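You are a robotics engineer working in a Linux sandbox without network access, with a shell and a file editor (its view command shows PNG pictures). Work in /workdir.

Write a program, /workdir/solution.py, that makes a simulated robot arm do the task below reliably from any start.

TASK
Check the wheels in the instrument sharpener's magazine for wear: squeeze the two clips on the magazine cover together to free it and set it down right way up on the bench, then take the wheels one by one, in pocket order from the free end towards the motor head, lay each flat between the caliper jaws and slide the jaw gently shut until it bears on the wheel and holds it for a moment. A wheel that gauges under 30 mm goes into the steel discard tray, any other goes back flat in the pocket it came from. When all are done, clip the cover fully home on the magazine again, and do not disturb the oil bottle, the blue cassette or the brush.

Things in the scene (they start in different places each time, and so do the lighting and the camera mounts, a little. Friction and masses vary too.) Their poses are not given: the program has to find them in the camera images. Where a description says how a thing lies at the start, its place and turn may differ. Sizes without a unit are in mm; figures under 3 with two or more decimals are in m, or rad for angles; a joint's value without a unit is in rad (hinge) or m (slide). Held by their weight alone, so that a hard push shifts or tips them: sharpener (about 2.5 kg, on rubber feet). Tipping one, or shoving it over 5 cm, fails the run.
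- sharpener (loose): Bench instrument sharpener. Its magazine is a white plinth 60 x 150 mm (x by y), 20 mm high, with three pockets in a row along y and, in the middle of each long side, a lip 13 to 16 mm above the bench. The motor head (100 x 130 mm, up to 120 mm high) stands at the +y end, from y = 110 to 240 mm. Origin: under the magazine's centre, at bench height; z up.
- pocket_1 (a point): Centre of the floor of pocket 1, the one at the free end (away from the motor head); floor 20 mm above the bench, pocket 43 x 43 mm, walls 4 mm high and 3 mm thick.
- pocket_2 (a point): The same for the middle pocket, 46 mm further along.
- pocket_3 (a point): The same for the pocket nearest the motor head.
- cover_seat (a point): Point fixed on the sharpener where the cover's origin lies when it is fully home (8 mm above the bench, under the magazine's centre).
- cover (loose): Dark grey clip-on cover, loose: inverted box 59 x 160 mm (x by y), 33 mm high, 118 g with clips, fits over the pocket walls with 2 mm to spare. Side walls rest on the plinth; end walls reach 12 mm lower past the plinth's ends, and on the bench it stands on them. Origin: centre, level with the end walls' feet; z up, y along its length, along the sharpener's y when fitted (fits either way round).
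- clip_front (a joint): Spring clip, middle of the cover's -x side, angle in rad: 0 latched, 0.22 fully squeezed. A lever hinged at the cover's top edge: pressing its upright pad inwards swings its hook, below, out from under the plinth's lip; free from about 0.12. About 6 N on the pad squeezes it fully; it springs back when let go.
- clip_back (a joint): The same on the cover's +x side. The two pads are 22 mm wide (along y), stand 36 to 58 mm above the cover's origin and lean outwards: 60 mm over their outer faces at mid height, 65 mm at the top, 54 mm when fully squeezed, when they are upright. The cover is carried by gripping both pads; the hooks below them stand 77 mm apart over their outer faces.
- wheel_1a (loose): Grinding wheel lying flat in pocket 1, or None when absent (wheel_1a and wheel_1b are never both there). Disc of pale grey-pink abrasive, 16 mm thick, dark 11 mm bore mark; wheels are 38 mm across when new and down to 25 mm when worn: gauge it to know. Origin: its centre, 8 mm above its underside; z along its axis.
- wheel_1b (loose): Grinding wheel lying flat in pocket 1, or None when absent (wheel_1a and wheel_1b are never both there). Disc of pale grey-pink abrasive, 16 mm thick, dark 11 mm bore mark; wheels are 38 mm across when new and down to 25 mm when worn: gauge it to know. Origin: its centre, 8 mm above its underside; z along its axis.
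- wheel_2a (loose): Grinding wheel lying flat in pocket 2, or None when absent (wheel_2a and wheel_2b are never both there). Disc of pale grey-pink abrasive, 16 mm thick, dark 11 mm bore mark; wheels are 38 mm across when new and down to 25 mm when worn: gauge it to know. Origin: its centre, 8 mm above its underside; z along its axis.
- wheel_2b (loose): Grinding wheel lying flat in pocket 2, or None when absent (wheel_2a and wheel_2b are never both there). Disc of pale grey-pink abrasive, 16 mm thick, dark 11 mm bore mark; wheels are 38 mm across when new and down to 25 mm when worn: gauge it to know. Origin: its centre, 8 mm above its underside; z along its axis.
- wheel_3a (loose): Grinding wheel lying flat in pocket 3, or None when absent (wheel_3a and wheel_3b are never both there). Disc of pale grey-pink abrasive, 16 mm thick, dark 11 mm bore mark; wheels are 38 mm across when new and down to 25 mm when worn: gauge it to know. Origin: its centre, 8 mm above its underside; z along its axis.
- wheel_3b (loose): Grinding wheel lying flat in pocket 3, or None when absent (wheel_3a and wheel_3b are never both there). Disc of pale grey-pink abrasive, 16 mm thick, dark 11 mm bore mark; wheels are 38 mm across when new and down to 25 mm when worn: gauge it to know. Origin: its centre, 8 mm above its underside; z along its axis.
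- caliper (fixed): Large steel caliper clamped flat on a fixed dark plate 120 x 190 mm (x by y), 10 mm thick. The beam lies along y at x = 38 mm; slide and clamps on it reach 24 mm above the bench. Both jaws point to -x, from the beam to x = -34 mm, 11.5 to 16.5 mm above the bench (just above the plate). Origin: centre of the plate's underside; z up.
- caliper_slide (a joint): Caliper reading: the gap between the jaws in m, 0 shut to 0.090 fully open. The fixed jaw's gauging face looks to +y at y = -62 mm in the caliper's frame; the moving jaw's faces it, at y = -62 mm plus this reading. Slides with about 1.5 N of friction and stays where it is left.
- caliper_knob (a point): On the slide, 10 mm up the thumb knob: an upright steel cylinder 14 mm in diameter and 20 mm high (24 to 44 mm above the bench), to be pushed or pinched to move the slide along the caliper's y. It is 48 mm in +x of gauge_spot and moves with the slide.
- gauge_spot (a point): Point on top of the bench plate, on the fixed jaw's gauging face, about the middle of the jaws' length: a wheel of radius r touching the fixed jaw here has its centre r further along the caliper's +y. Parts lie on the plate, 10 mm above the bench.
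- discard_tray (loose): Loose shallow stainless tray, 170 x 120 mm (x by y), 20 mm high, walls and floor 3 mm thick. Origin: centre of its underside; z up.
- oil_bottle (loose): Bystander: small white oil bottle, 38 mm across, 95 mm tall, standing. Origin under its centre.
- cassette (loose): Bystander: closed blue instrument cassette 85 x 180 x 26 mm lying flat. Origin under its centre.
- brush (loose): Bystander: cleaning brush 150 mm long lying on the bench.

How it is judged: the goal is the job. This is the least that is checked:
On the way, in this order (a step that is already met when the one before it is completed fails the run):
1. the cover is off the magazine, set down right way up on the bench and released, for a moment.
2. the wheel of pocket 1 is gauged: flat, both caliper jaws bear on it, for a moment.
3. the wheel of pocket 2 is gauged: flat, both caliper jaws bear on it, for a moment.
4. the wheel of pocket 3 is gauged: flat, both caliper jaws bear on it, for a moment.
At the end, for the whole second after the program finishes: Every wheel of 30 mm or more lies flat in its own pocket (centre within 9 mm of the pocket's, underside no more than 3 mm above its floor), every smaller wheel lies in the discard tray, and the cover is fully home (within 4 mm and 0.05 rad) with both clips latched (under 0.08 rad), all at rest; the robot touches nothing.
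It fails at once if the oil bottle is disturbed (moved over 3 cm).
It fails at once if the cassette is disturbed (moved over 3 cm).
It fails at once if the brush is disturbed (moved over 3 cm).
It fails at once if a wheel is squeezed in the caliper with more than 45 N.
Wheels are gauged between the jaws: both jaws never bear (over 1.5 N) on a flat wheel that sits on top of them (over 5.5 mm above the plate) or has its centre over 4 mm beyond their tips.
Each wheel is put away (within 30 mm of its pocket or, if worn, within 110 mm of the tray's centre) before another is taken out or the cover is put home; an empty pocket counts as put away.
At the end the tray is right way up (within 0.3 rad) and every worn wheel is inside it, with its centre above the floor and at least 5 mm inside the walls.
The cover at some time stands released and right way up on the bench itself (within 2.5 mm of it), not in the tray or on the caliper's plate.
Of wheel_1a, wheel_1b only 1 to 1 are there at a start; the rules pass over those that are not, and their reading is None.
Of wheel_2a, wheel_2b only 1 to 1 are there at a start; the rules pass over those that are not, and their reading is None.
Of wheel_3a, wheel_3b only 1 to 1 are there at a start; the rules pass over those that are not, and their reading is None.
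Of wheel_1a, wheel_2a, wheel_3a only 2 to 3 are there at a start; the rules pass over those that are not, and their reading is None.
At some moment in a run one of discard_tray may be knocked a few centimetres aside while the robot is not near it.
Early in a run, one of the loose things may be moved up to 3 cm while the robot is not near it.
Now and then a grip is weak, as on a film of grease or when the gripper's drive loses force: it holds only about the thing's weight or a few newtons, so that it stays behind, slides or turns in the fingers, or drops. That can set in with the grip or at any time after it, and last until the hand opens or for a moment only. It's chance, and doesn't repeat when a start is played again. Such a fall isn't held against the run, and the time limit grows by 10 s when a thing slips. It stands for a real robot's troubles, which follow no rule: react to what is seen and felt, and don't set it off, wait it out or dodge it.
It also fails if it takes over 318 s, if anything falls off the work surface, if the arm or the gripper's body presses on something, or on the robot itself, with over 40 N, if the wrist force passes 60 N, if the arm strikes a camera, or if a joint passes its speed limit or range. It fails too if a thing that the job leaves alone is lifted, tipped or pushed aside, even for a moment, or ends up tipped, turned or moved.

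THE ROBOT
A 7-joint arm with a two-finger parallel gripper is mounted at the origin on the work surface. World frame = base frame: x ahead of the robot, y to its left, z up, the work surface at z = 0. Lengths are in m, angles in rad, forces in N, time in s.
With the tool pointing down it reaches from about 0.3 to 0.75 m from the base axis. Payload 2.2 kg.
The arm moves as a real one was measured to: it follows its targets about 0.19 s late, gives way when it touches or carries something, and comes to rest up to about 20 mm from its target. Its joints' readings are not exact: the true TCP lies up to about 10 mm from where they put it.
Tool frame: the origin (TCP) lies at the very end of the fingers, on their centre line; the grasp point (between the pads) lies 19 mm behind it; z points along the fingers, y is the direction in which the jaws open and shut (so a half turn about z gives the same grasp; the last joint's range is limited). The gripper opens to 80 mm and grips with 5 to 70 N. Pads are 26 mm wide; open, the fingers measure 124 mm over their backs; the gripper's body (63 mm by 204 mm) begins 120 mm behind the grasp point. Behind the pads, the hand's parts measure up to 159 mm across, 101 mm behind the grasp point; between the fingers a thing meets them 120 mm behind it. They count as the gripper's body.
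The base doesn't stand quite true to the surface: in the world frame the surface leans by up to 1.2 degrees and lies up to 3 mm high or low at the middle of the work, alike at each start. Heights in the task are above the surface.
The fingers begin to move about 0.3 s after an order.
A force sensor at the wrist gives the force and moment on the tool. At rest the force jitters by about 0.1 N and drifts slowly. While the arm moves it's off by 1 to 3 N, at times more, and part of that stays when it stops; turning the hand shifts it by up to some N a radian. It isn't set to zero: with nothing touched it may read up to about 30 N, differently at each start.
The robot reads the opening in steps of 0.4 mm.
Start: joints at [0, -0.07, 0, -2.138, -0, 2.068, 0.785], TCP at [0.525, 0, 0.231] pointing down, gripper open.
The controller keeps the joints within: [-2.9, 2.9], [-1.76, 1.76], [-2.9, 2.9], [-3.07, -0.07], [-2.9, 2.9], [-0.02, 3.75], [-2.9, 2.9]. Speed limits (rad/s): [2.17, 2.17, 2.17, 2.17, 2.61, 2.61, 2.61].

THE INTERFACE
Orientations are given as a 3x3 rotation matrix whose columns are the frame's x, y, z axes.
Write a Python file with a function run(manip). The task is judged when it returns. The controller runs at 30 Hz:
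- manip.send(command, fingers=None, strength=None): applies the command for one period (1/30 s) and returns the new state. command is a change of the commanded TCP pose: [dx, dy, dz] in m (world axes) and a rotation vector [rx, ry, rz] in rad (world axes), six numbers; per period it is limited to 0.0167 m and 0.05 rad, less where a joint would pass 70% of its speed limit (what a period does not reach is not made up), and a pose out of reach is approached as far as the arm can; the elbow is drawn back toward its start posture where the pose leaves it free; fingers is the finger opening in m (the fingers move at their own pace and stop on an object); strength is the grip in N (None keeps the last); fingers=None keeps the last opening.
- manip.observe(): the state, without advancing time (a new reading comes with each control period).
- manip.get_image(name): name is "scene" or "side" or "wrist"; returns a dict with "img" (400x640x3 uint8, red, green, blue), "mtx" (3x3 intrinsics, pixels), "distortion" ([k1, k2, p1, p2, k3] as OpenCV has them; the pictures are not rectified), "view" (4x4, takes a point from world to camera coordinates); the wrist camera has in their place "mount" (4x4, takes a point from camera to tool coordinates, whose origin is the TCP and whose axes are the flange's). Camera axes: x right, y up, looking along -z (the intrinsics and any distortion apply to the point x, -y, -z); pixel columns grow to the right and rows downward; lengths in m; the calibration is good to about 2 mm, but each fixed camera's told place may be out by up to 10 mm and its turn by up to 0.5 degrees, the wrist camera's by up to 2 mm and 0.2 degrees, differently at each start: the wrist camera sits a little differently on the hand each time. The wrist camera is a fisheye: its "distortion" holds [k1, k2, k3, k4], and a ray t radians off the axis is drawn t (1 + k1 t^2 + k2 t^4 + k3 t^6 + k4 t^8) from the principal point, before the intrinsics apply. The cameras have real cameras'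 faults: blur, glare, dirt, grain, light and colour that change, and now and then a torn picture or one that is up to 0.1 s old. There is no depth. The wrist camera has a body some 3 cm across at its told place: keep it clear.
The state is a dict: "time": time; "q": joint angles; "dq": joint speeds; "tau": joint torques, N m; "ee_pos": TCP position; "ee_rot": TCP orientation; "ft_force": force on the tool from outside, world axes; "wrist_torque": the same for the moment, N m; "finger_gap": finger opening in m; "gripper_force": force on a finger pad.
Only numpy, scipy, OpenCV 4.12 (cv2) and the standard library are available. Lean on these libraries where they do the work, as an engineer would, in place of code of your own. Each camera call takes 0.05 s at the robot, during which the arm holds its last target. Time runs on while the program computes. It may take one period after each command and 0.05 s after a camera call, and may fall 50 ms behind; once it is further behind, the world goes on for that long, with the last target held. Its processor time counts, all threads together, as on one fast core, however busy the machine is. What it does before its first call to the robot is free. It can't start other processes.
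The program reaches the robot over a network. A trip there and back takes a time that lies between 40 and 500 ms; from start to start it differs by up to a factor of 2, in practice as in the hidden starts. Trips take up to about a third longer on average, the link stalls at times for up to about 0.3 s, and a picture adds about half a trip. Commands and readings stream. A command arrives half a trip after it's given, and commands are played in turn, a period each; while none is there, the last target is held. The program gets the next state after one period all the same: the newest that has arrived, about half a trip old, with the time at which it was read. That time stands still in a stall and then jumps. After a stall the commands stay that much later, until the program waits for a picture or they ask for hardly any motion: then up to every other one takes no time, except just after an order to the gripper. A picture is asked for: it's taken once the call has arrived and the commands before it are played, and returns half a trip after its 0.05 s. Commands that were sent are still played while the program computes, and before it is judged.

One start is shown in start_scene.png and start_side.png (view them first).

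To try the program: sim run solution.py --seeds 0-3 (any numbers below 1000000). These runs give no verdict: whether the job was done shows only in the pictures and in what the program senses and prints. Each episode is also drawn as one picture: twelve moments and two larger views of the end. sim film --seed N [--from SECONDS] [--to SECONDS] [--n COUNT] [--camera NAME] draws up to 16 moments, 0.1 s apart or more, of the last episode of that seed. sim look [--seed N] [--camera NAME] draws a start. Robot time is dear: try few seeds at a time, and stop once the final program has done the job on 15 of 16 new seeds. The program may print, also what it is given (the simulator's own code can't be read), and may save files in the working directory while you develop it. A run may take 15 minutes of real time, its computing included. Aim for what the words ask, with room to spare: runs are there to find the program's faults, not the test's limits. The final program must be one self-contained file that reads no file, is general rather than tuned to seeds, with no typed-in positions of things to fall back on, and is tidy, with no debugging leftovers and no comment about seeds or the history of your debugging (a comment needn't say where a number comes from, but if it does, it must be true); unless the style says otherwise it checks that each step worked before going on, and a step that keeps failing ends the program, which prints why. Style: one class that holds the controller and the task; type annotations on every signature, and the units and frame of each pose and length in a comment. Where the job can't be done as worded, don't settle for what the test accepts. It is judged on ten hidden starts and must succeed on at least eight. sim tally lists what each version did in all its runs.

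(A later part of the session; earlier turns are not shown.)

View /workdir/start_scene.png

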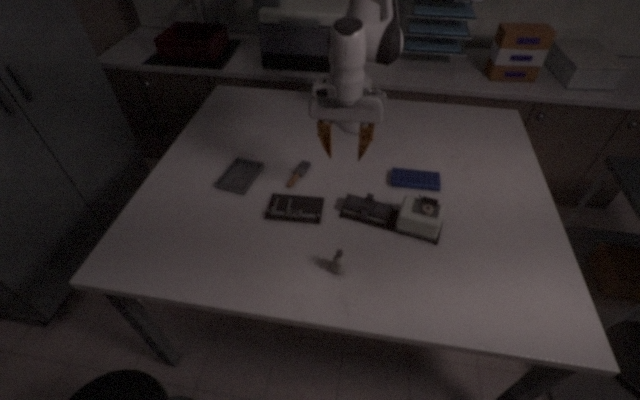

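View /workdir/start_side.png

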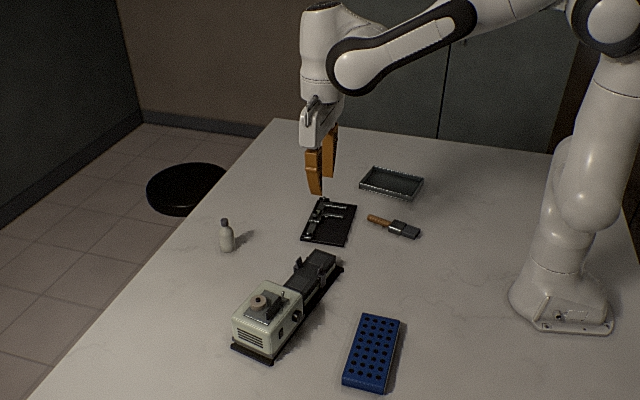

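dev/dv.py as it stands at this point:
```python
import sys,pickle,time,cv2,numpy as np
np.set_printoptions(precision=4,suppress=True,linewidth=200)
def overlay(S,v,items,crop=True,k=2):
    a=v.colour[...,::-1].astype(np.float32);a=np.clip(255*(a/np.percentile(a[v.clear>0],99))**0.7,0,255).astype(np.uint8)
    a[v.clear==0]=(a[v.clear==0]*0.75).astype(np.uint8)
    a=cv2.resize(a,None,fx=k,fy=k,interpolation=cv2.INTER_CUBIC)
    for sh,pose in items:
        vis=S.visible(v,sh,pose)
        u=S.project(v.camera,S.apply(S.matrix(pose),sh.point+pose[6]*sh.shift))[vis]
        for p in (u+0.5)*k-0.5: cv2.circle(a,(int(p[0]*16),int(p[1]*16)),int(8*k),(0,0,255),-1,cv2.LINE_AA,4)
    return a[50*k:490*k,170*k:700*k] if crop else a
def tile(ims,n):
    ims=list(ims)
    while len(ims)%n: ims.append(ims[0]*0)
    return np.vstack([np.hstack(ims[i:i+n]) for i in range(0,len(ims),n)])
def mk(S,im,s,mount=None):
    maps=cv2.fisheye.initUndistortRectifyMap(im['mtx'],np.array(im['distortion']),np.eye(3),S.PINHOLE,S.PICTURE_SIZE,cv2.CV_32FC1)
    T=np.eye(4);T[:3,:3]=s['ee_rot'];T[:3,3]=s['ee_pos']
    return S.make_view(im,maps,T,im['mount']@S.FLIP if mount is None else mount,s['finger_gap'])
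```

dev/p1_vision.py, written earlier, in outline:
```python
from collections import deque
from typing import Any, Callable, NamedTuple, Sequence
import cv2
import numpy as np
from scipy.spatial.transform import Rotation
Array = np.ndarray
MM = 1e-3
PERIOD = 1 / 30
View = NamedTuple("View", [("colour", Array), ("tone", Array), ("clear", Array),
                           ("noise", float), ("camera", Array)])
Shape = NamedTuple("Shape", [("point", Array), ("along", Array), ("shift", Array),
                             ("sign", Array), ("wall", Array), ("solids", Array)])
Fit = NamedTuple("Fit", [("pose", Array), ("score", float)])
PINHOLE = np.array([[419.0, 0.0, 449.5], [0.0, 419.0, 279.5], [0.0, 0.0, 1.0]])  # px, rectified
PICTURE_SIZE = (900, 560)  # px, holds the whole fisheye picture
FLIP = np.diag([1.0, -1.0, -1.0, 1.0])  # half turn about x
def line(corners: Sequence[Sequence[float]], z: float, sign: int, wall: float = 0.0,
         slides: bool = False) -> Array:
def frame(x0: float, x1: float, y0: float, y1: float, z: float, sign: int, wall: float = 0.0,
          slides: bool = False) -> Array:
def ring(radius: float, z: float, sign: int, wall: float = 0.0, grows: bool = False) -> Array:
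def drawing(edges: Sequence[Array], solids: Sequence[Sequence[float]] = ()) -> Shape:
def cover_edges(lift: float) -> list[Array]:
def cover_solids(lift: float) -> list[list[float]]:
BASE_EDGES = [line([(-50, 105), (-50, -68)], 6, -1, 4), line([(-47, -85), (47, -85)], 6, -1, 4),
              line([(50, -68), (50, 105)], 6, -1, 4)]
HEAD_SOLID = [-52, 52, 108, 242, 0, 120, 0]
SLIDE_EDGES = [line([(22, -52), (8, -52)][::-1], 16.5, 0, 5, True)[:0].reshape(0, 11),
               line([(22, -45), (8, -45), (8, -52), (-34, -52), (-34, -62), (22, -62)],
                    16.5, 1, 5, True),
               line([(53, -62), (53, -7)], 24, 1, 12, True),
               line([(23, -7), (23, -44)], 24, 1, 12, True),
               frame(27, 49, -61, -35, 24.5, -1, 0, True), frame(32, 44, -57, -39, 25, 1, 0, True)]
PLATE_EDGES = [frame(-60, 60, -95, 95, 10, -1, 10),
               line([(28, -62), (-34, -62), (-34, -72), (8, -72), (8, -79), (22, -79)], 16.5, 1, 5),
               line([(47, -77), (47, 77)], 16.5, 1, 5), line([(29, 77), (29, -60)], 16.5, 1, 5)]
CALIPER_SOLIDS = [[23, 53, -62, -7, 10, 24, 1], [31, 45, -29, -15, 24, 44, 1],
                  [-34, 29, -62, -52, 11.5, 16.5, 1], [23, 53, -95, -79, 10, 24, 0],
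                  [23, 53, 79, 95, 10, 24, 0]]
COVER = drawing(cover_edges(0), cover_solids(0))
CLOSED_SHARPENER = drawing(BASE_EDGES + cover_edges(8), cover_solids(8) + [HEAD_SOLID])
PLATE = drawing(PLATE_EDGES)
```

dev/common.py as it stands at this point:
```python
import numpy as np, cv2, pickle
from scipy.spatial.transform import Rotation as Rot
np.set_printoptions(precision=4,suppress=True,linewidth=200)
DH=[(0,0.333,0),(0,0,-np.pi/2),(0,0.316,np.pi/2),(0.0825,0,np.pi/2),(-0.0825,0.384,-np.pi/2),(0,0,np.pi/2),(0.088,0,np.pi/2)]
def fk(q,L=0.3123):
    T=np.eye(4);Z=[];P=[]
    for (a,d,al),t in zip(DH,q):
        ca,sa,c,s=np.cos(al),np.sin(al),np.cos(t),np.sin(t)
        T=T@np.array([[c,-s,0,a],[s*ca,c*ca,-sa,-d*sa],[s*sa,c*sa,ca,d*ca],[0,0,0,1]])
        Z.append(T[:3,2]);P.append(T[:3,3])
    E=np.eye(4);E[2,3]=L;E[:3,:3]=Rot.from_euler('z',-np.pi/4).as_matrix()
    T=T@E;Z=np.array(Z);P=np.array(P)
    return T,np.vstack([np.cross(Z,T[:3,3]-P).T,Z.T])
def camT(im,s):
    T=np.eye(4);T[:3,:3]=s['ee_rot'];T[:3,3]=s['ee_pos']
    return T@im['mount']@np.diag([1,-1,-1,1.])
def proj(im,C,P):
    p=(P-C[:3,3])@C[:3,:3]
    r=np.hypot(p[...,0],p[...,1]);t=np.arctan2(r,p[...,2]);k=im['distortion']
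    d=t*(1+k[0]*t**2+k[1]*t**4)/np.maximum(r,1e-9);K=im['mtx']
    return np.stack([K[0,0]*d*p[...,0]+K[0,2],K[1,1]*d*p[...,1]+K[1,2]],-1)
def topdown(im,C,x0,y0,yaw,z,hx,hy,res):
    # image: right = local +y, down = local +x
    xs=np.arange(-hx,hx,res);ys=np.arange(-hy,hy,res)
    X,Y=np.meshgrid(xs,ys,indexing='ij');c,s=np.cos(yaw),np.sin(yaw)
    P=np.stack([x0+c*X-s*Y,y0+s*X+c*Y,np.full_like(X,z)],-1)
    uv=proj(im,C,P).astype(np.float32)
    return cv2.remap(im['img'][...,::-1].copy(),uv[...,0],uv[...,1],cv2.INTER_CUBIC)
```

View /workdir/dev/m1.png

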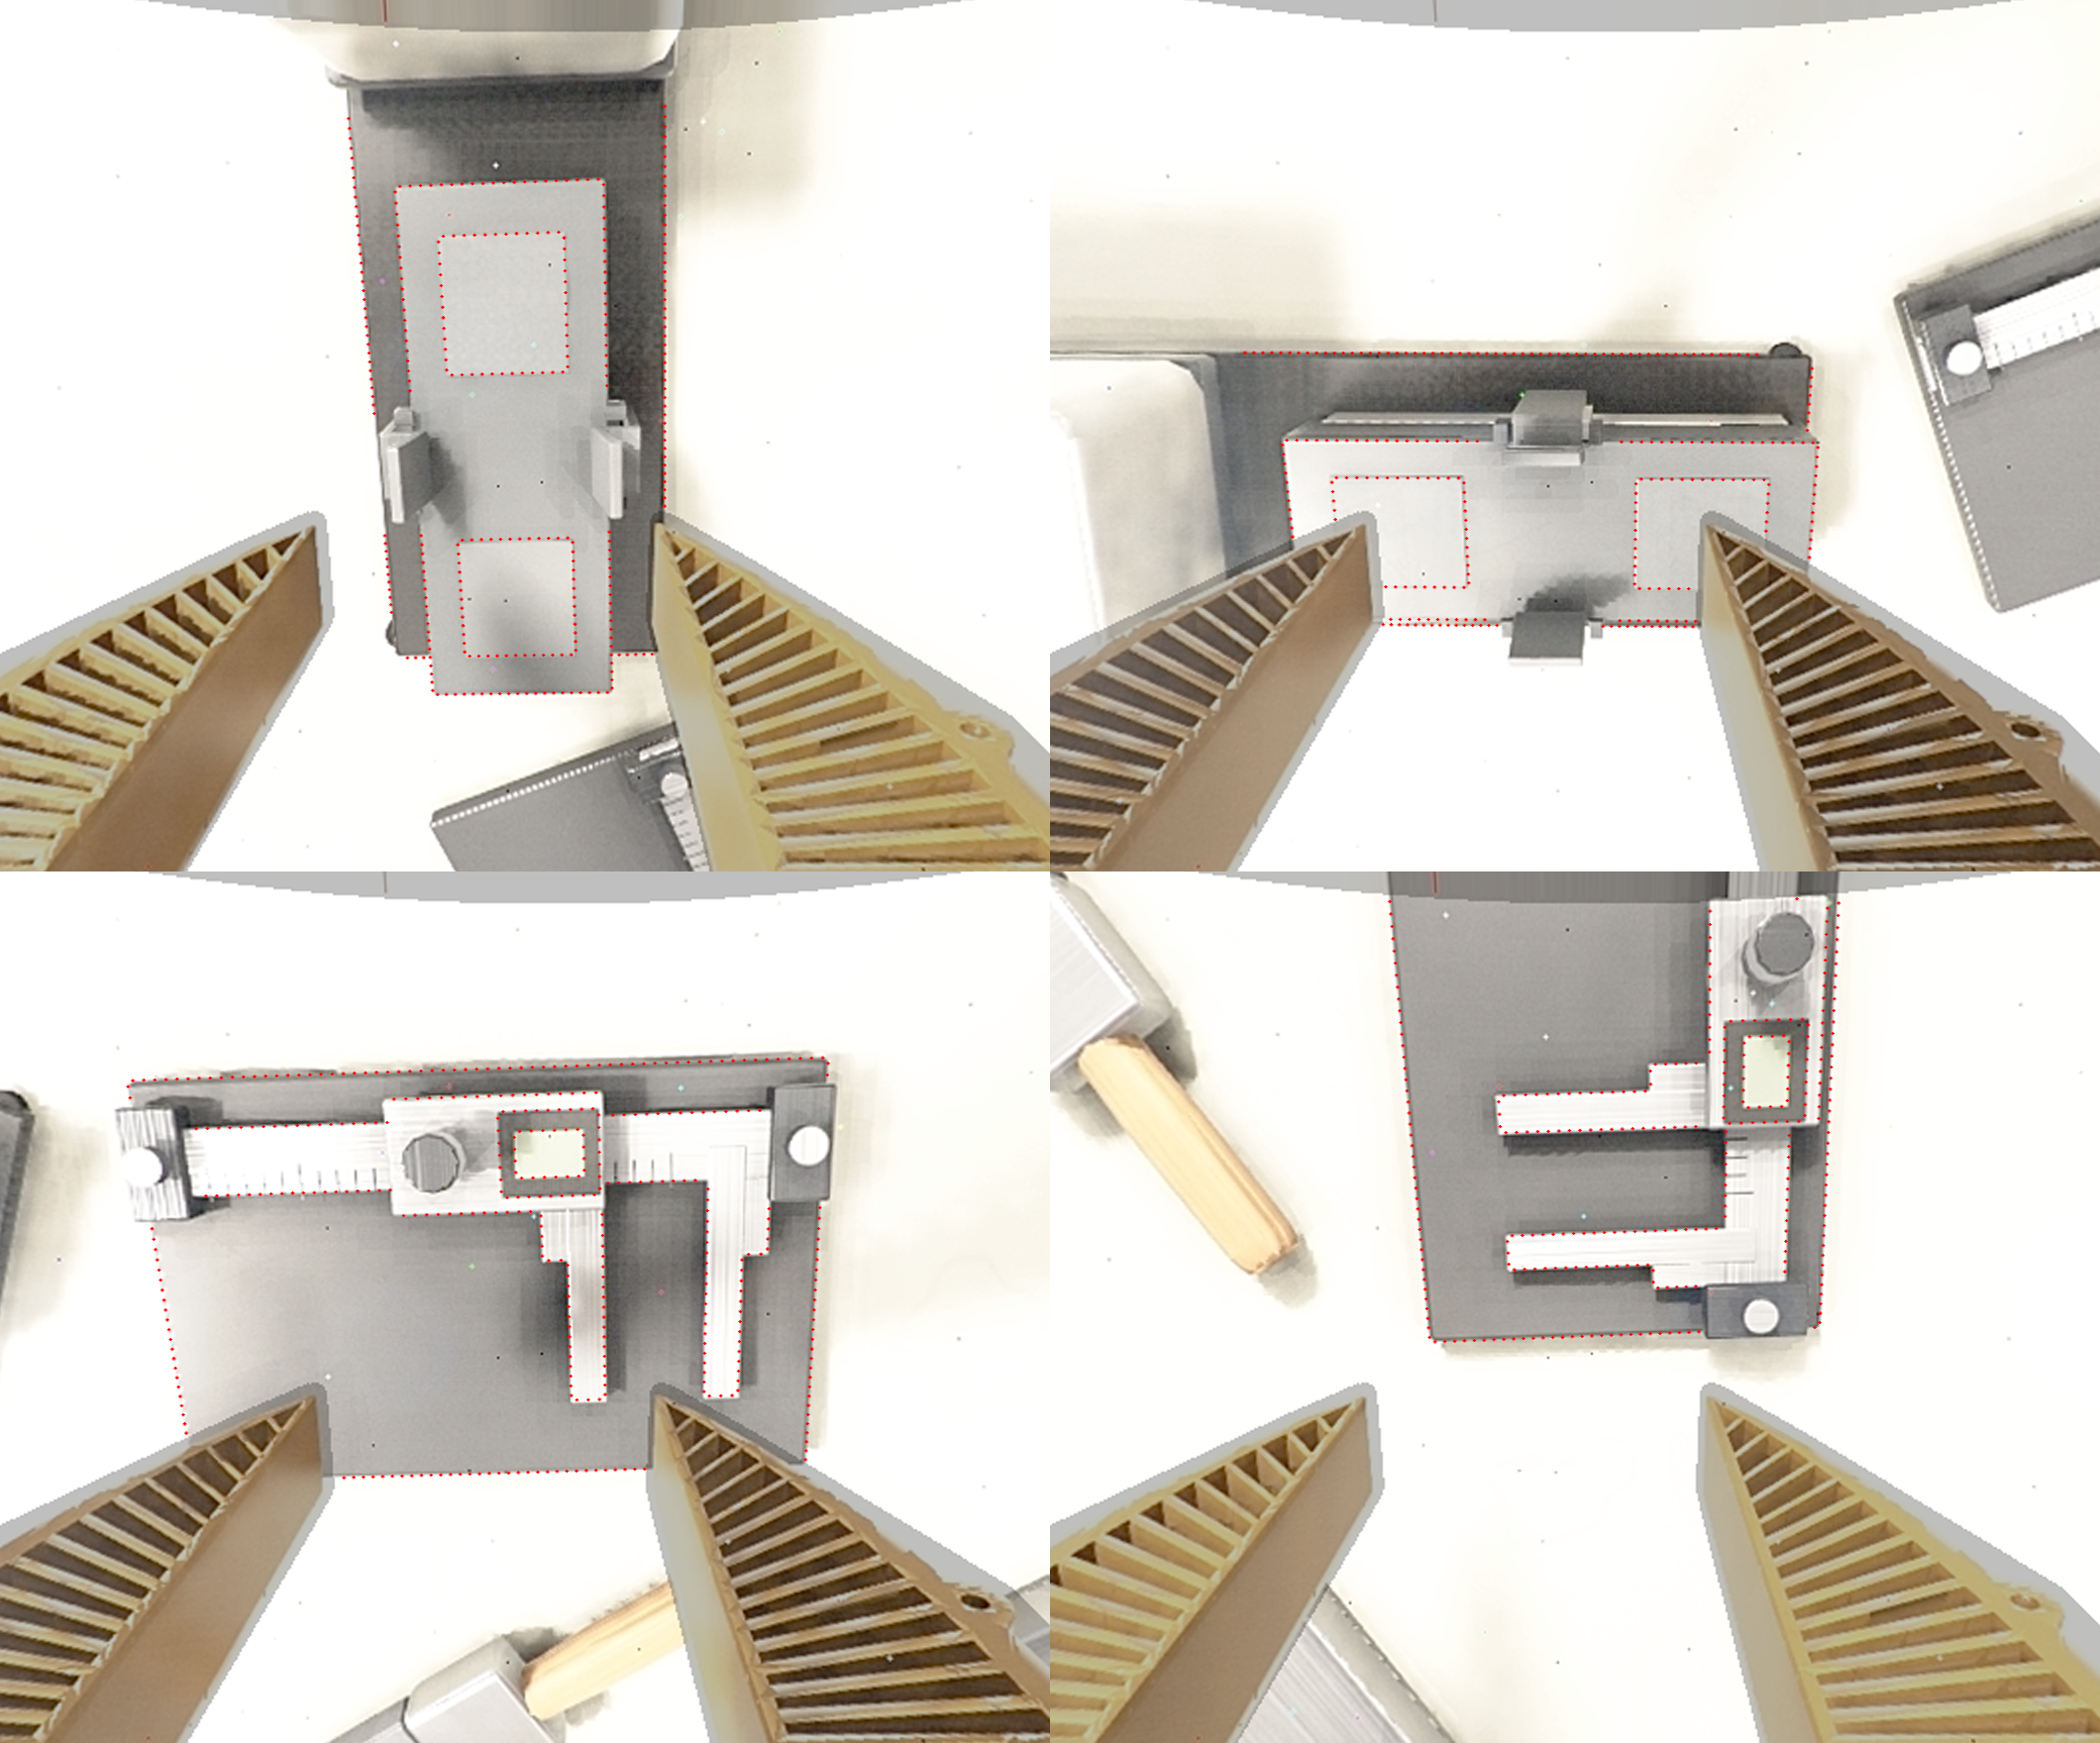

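```bash
cd /workdir/dev; cat > bundle.py <<'E'
from dv import *
def groups(sh):
    keys=[]
    for p,a,s in zip(sh.point,sh.along,sh.shift):
        if abs(a[0])>0.999: keys.append(('y',round(p[1]*1e3,1),round(p[2]*1e3,1),int(s[1]),int(round(a[0]))))
        elif abs(a[1])>0.999: keys.append(('x',round(p[0]*1e3,1),round(p[2]*1e3,1),int(s[1]),int(round(a[1]))))
        else: keys.append(('o',0,round(p[2]*1e3,1),0,0))
    u=sorted(set(keys));return u,np.array([u.index(k) for k in keys])
def bundle(S,sh,VP,free=(1,1,1,1,1,1,0),sxy=0.7e-3,sz=0.7e-3,fixz=(),quiet=False):
    keys,g=groups(sh);G=len(keys);zs=sorted(set(k[2] for k in keys));zi=np.array([zs.index(keys[k][2]) for k in g]);nz=len(zs)
    dirs=np.array([[k[0]=='x',k[0]=='y',0] for k in keys],float)[g]
    m=np.zeros(G+nz);poses=[p.copy() for v,p in VP];n=len(VP)
    for it in range(5):
        s2=sh._replace(point=sh.point+dirs*m[g,None]+np.outer(m[G+zi],[0,0,1]))
        H=np.zeros((G+nz+7*n,)*2);b=np.zeros(len(H));st=[[] for k in keys];cnt=np.zeros(G)
        for i,(v,_) in enumerate(VP):
            pose=poses[i];vis=S.visible(v,s2,pose);point,along,shift,sign,wall=(a[vis] for a in s2[:5])
            f=lambda t,o=0:S.project(v.camera,S.apply(S.matrix(t),point+t[6]*shift+o))
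            px=f(pose);t=f(pose,along*1e-3)-px;t/=np.linalg.norm(t,axis=1)[:,None];inw=t[:,::-1]*[1,-1]
            wp=np.maximum(((px-f(pose,-np.outer(wall,[0,0,1])))*inw).sum(1),0);tr=1/(1+(wp/1.2)**2)
            off,ok=S.find_edges(v,px,t,sign,3.0);w=ok*tr/(1+(off/(2 if it<2 else 1))**2)**2
            J=np.zeros((len(px),len(H)));r=np.arange(len(px))
            J[r,g[vis]]=((f(pose,dirs[vis]*1e-5)-px)*inw).sum(1)/1e-5;J[r,G+zi[vis]]=((f(pose,np.array([0,0,1e-5]))-px)*inw).sum(1)/1e-5
            for k in range(7): J[:,G+nz+7*i+k]=((f(pose+1e-5*np.eye(7)[k])-px)*inw).sum(1)/1e-5*free[k]
            H+=J.T*w@J;b+=J.T*w@off
            for k,o,ww,tt in zip(g[vis],off,ok,tr):
                if tt>0.5:
                    cnt[k]+=1
                    if ww: st[k].append(o)
        pr=np.r_[np.full(G,1/sxy**2),[1e12 if z in fixz else 1/sz**2 for z in zs],np.tile(1/np.array([.01,.01,.01,.05,.05,.1,.01])**2,n)]
        b[:G+nz]-=pr[:G+nz]*m;d=np.linalg.solve(H+np.diag(pr),b);m+=d[:G+nz]
        for i in range(n): poses[i]+=d[G+nz+7*i:G+nz+7*i+7]
    if not quiet:
        for k,key in enumerate(keys):
            o=np.array(st[k]);print(key,'-> %.2f'%(key[1]+m[k]*1e3),'n %d hit %.2f mad %.2f'%(cnt[k],(abs(o)<1).sum()/max(cnt[k],1),np.median(abs(o)) if len(o) else 0))
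        print('z',[(z,round(z+m[G+i]*1e3,2)) for i,z in enumerate(zs)])
    return poses
E
cat > t1.py <<'E'
from bundle import *
import p1_vision as S
from common import fk
from scipy.optimize import least_squares
from scipy.spatial.transform import Rotation as Rot
out,log=pickle.load(open('probe2.pkl','rb'))
V=[mk(S,*o[1:]) for o in out]
P={'s':np.array([0.549,0.03,0,-0.02,0,-0.195,0]),'c':np.array([0.5477,-0.1913,-0.0027,-0.01,0.01,0.1934,0.029]),'t':np.array([0.4528,-0.4595,-0.005,-0.0043,0.0138,2.2748,0])}
sl=[.01,.01,.004,.015,.015,.05,0.003];res={}
for n,sh,ids,fz in (('s',S.CLOSED_SHARPENER,[0,1,2,3,4,13,14],(41,)),('c',S.CALIPER,range(5,11),(10,16.5)),('t',S.TRAY,[11,12],(20,))):
    VP=[(V[i],S.refine(V[i],sh,S.search(V[i],sh,P[n],(0.03,0.03),(-.03,0,.03),0.002).pose,sl).pose) for i in ids]
    for i,p in zip(ids,bundle(S,sh,VP,free=(1,1,1,1,1,1,n=='c'),fixz=fz)): res[i]=(n,p);print(i,p)
def resid(x):
    r=[];M=S.matrix(x[7:13])
    for i,(n,p) in res.items():
        im,s=out[i][1:];rel=np.linalg.inv(V[i].camera)@S.matrix(p)
        T=fk(s['q']+x[:7])[0]@im['mount']@S.FLIP@M@rel
        k='sct'.index(n);e=S.pose_of(T,p[5])-P[n][:6]-x[13+6*k:19+6*k];e[3:5]+=P[n][3:5]+x[16+6*k:18+6*k]-x[31:33]
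        r.append(e/[.001,.001,.001,.006,.006,.002])
    return np.r_[np.ravel(r),x[:7]/0.02,x[7:10]/0.0015,x[10:13]/0.003]
o=least_squares(resid,np.zeros(33));print(o.x[:7],o.x[7:13],o.x[31:33],[P[n][:3]+o.x[13+6*k:16+6*k] for k,n in enumerate('sct')]);print(o.fun[:-13].reshape(-1,6).round(1))
E
python3 t1.py
```

```text
('x', np.float64(-50.0), np.float64(6.0), 0, -1) -> -49.87 n 191 hit 1.00 mad 0.12
('x', np.float64(-29.5), np.float64(41.0), 0, -1) -> -29.50 n 171 hit 0.96 mad 0.24
('x', np.float64(-18.0), np.float64(41.5), 0, -1) -> -17.69 n 168 hit 0.96 mad 0.18
('x', np.float64(18.0), np.float64(41.5), 0, 1) -> 17.75 n 178 hit 1.00 mad 0.12
('x', np.float64(29.5), np.float64(41.0), 0, 1) -> 29.66 n 229 hit 1.00 mad 0.18
('x', np.float64(50.0), np.float64(6.0), 0, 1) -> 49.64 n 269 hit 1.00 mad 0.11
('y', np.float64(-85.0), np.float64(6.0), 0, 1) -> -85.05 n 49 hit 1.00 mad 0.07
('y', np.float64(-80.0), np.float64(41.0), 0, 1) -> -80.19 n 117 hit 1.00 mad 0.17
('y', np.float64(-66.0), np.float64(41.5), 0, 1) -> -65.61 n 78 hit 1.00 mad 0.13
('y', np.float64(-26.0), np.float64(41.5), 0, -1) -> -26.22 n 84 hit 1.00 mad 0.18
('y', np.float64(26.0), np.float64(41.5), 0, 1) -> 26.26 n 84 hit 1.00 mad 0.07
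('y', np.float64(66.0), np.float64(41.5), 0, -1) -> 65.82 n 65 hit 0.91 mad 0.15
('y', np.float64(80.0), np.float64(41.0), 0, -1) -> 79.98 n 111 hit 0.96 mad 0.17
z [(np.float64(6.0), np.float64(5.09)), (np.float64(41.0), np.float64(41.0)), (np.float64(41.5), np.float64(43.19))]
0 [ 0.5494  0.0283  0.     -0.0192 -0.004  -0.1976  0.    ]
1 [ 0.5496  0.0313  0.0002 -0.0156 -0.005  -0.1936  0.    ]
2 [ 0.5475  0.0315 -0.0011 -0.0153 -0.0007 -0.194   0.    ]
3 [ 0.5497  0.0364  0.0005 -0.0065 -0.0081 -0.1921  0.    ]
4 [ 0.5501  0.034   0.0008 -0.0103 -0.0081 -0.1935  0.    ]
13 [ 0.549   0.0377 -0.0001 -0.0056  0.0004 -0.1875  0.    ]
14 [ 0.5492  0.0379 -0.0001 -0.0065  0.0002 -0.1875  0.    ]
('x', np.float64(-60.0), np.float64(10.0), 0, -1) -> -59.62 n 287 hit 1.00 mad 0.09
('x', np.float64(-34.0), np.float64(16.5), 0, -1) -> -34.28 n 18 hit 1.00 mad 0.16
('x', np.float64(-34.0), np.float64(16.5), 1, -1) -> -34.45 n 18 hit 1.00 mad 0.18
('x', np.float64(8.0), np.float64(16.5), 0, -1) -> 7.87 n 12 hit 1.00 mad 0.16
('x', np.float64(8.0), np.float64(16.5), 1, -1) -> 7.76 n 12 hit 1.00 mad 0.09
('x', np.float64(23.0), np.float64(24.0), 1, -1) -> 23.17 n 36 hit 1.00 mad 0.11
('x', np.float64(27.0), np.float64(24.5), 1, -1) -> 27.15 n 54 hit 1.00 mad 0.12
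('x', np.float64(29.0), np.float64(16.5), 0, -1) -> 29.03 n 93 hit 0.99 mad 0.15
('x', np.float64(32.0), np.float64(25.0), 1, -1) -> 31.97 n 36 hit 1.00 mad 0.06
('x', np.float64(44.0), np.float64(25.0), 1, 1) -> 44.11 n 30 hit 1.00 mad 0.19
('x', np.float64(47.0), np.float64(16.5), 0, 1) -> 47.22 n 135 hit 0.99 mad 0.12
('x', np.float64(49.0), np.float64(24.5), 1, 1) -> 48.99 n 45 hit 1.00 mad 0.17
('x', np.float64(53.0), np.float64(24.0), 1, 1) -> 53.34 n 90 hit 1.00 mad 0.14
('x', np.float64(60.0), np.float64(10.0), 0, 1) -> 59.74 n 269 hit 0.94 mad 0.16
('y', np.float64(-95.0), np.float64(10.0), 0, 1) -> -94.52 n 157 hit 1.00 mad 0.14
('y', np.float64(-79.0), np.float64(16.5), 0, 1) -> -79.23 n 30 hit 1.00 mad 0.17
('y', np.float64(-72.0), np.float64(16.5), 0, 1) -> -72.26 n 78 hit 1.00 mad 0.10
('y', np.float64(-62.0), np.float64(16.5), 0, -1) -> -61.72 n 21 hit 1.00 mad 0.18
('y', np.float64(-62.0), np.float64(16.5), 1, 1) -> -62.38 n 114 hit 1.00 mad 0.08
('y', np.float64(-61.0), np.float64(24.5), 1, 1) -> -60.94 n 37 hit 1.00 mad 0.16
('y', np.float64(-57.0), np.float64(25.0), 1, 1) -> -57.13 n 21 hit 1.00 mad 0.06
('y', np.float64(-52.0), np.float64(16.5), 1, -1) -> -51.65 n 56 hit 1.00 mad 0.11
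('y', np.float64(-45.0), np.float64(16.5), 1, -1) -> -44.78 n 25 hit 1.00 mad 0.12
('y', np.float64(-39.0), np.float64(25.0), 1, -1) -> -38.94 n 21 hit 1.00 mad 0.11
('y', np.float64(-35.0), np.float64(24.5), 1, -1) -> -35.19 n 38 hit 1.00 mad 0.12
('y', np.float64(95.0), np.float64(10.0), 0, -1) -> 94.73 n 76 hit 0.88 mad 0.31
z [(np.float64(10.0), np.float64(10.0)), (np.float64(16.5), np.float64(16.5)), (np.float64(24.0), np.float64(23.73)), (np.float64(24.5), np.float64(24.52)), (np.float64(25.0), np.float64(25.51))]
5 [ 0.5474 -0.1923 -0.0016 -0.0147  0.0024  0.1929  0.0286]
6 [ 0.5479 -0.1911 -0.0015 -0.0088  0.0028  0.1942  0.0286]
7 [ 0.5479 -0.189  -0.0023 -0.0082  0.0146  0.1953  0.0286]
8 [ 0.5473 -0.1948 -0.0029 -0.0163  0.0202  0.1933  0.0287]
9 [ 0.5456 -0.1947 -0.0039 -0.0229  0.0278  0.1924  0.0286]
10 [ 0.5473 -0.1963 -0.002  -0.0195  0.0056  0.1919  0.0285]
('x', np.float64(-85.0), np.float64(20.0), 0, -1) -> -84.99 n 75 hit 0.79 mad 0.34
('x', np.float64(-82.0), np.float64(3.0), 0, -1) -> -82.00 n 0 hit 0.00 mad 0.00
('x', np.float64(-82.0), np.float64(20.0), 0, -1) -> -82.51 n 74 hit 0.68 mad 0.63
('x', np.float64(82.0), np.float64(3.0), 0, 1) -> 82.00 n 0 hit 0.00 mad 0.00
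('x', np.float64(82.0), np.float64(20.0), 0, 1) -> 82.48 n 73 hit 0.77 mad 0.31
('x', np.float64(85.0), np.float64(20.0), 0, 1) -> 85.02 n 76 hit 0.95 mad 0.38
('y', np.float64(-60.0), np.float64(20.0), 0, 1) -> -59.96 n 111 hit 0.73 mad 0.34
('y', np.float64(-57.0), np.float64(3.0), 0, 1) -> -57.00 n 0 hit 0.00 mad 0.00
('y', np.float64(-57.0), np.float64(20.0), 0, 1) -> -56.34 n 109 hit 0.39 mad 1.14
('y', np.float64(57.0), np.float64(3.0), 0, -1) -> 57.00 n 0 hit 0.00 mad 0.00
('y', np.float64(57.0), np.float64(20.0), 0, -1) -> 57.23 n 110 hit 1.00 mad 0.11
('y', np.float64(60.0), np.float64(20.0), 0, -1) -> 59.07 n 114 hit 0.90 mad 0.20
z [(np.float64(3.0), np.float64(3.0)), (np.float64(20.0), np.float64(20.0))]
11 [ 0.4502 -0.4594 -0.0053  0.0353  0.0107  2.2643  0.    ]
12 [ 0.4514 -0.4586 -0.0082 -0.0088  0.0184  2.2736  0.    ]
[-0.     -0.0047  0.0174  0.0037  0.0376  0.0028 -0.014 ] [ 0.0004 -0.0015 -0.0004 -0.001   0.0036  0.0007] [ 0.0118 -0.0147] [array([0.5551, 0.0512, 0.0054]), array([ 0.5601, -0.1776,  0.0035]), array([ 0.4723, -0.4489, -0.0005])]
[[ 0.4  0.4 -0.4 -0.1 -0.4 -0.1]
 [ 0.4  0.3 -0.3  0.1 -0.6 -0.3]
 [ 0.  -0.3 -0.  -0.1 -0.4 -0.6]
 [-0.3 -0.1 -0.1  0.6 -0.3 -0.2]
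 [-0.2  0.   0.   0.7 -0.2 -0.4]
 [-0.2  0.1  0.3  0.1  0.2  1. ]
 [-0.  -0.4  0.6 -0.1  0.1  0.7]
 [ 0.1  0.5 -0.2 -1.  -0.6  0.4]
 [ 0.   0.4 -0.1 -0.1 -0.5  0. ]
 [-0.2 -0.1  0.  -0.8  1.6  0. ]
 [ 0.2 -0.4  0.  -0.8  1.4 -0.1]
 [-0.3 -0.4  0.2 -1.9  2.2 -0.2]
 [ 0.2  0.1 -0.  -0.5 -1.2 -0.2]
 [-0.1  0.3  1.5  5.7 -1.5 -2.1]
 [ 0.1 -0.3 -1.5 -1.6  0.2  2.1]]
```

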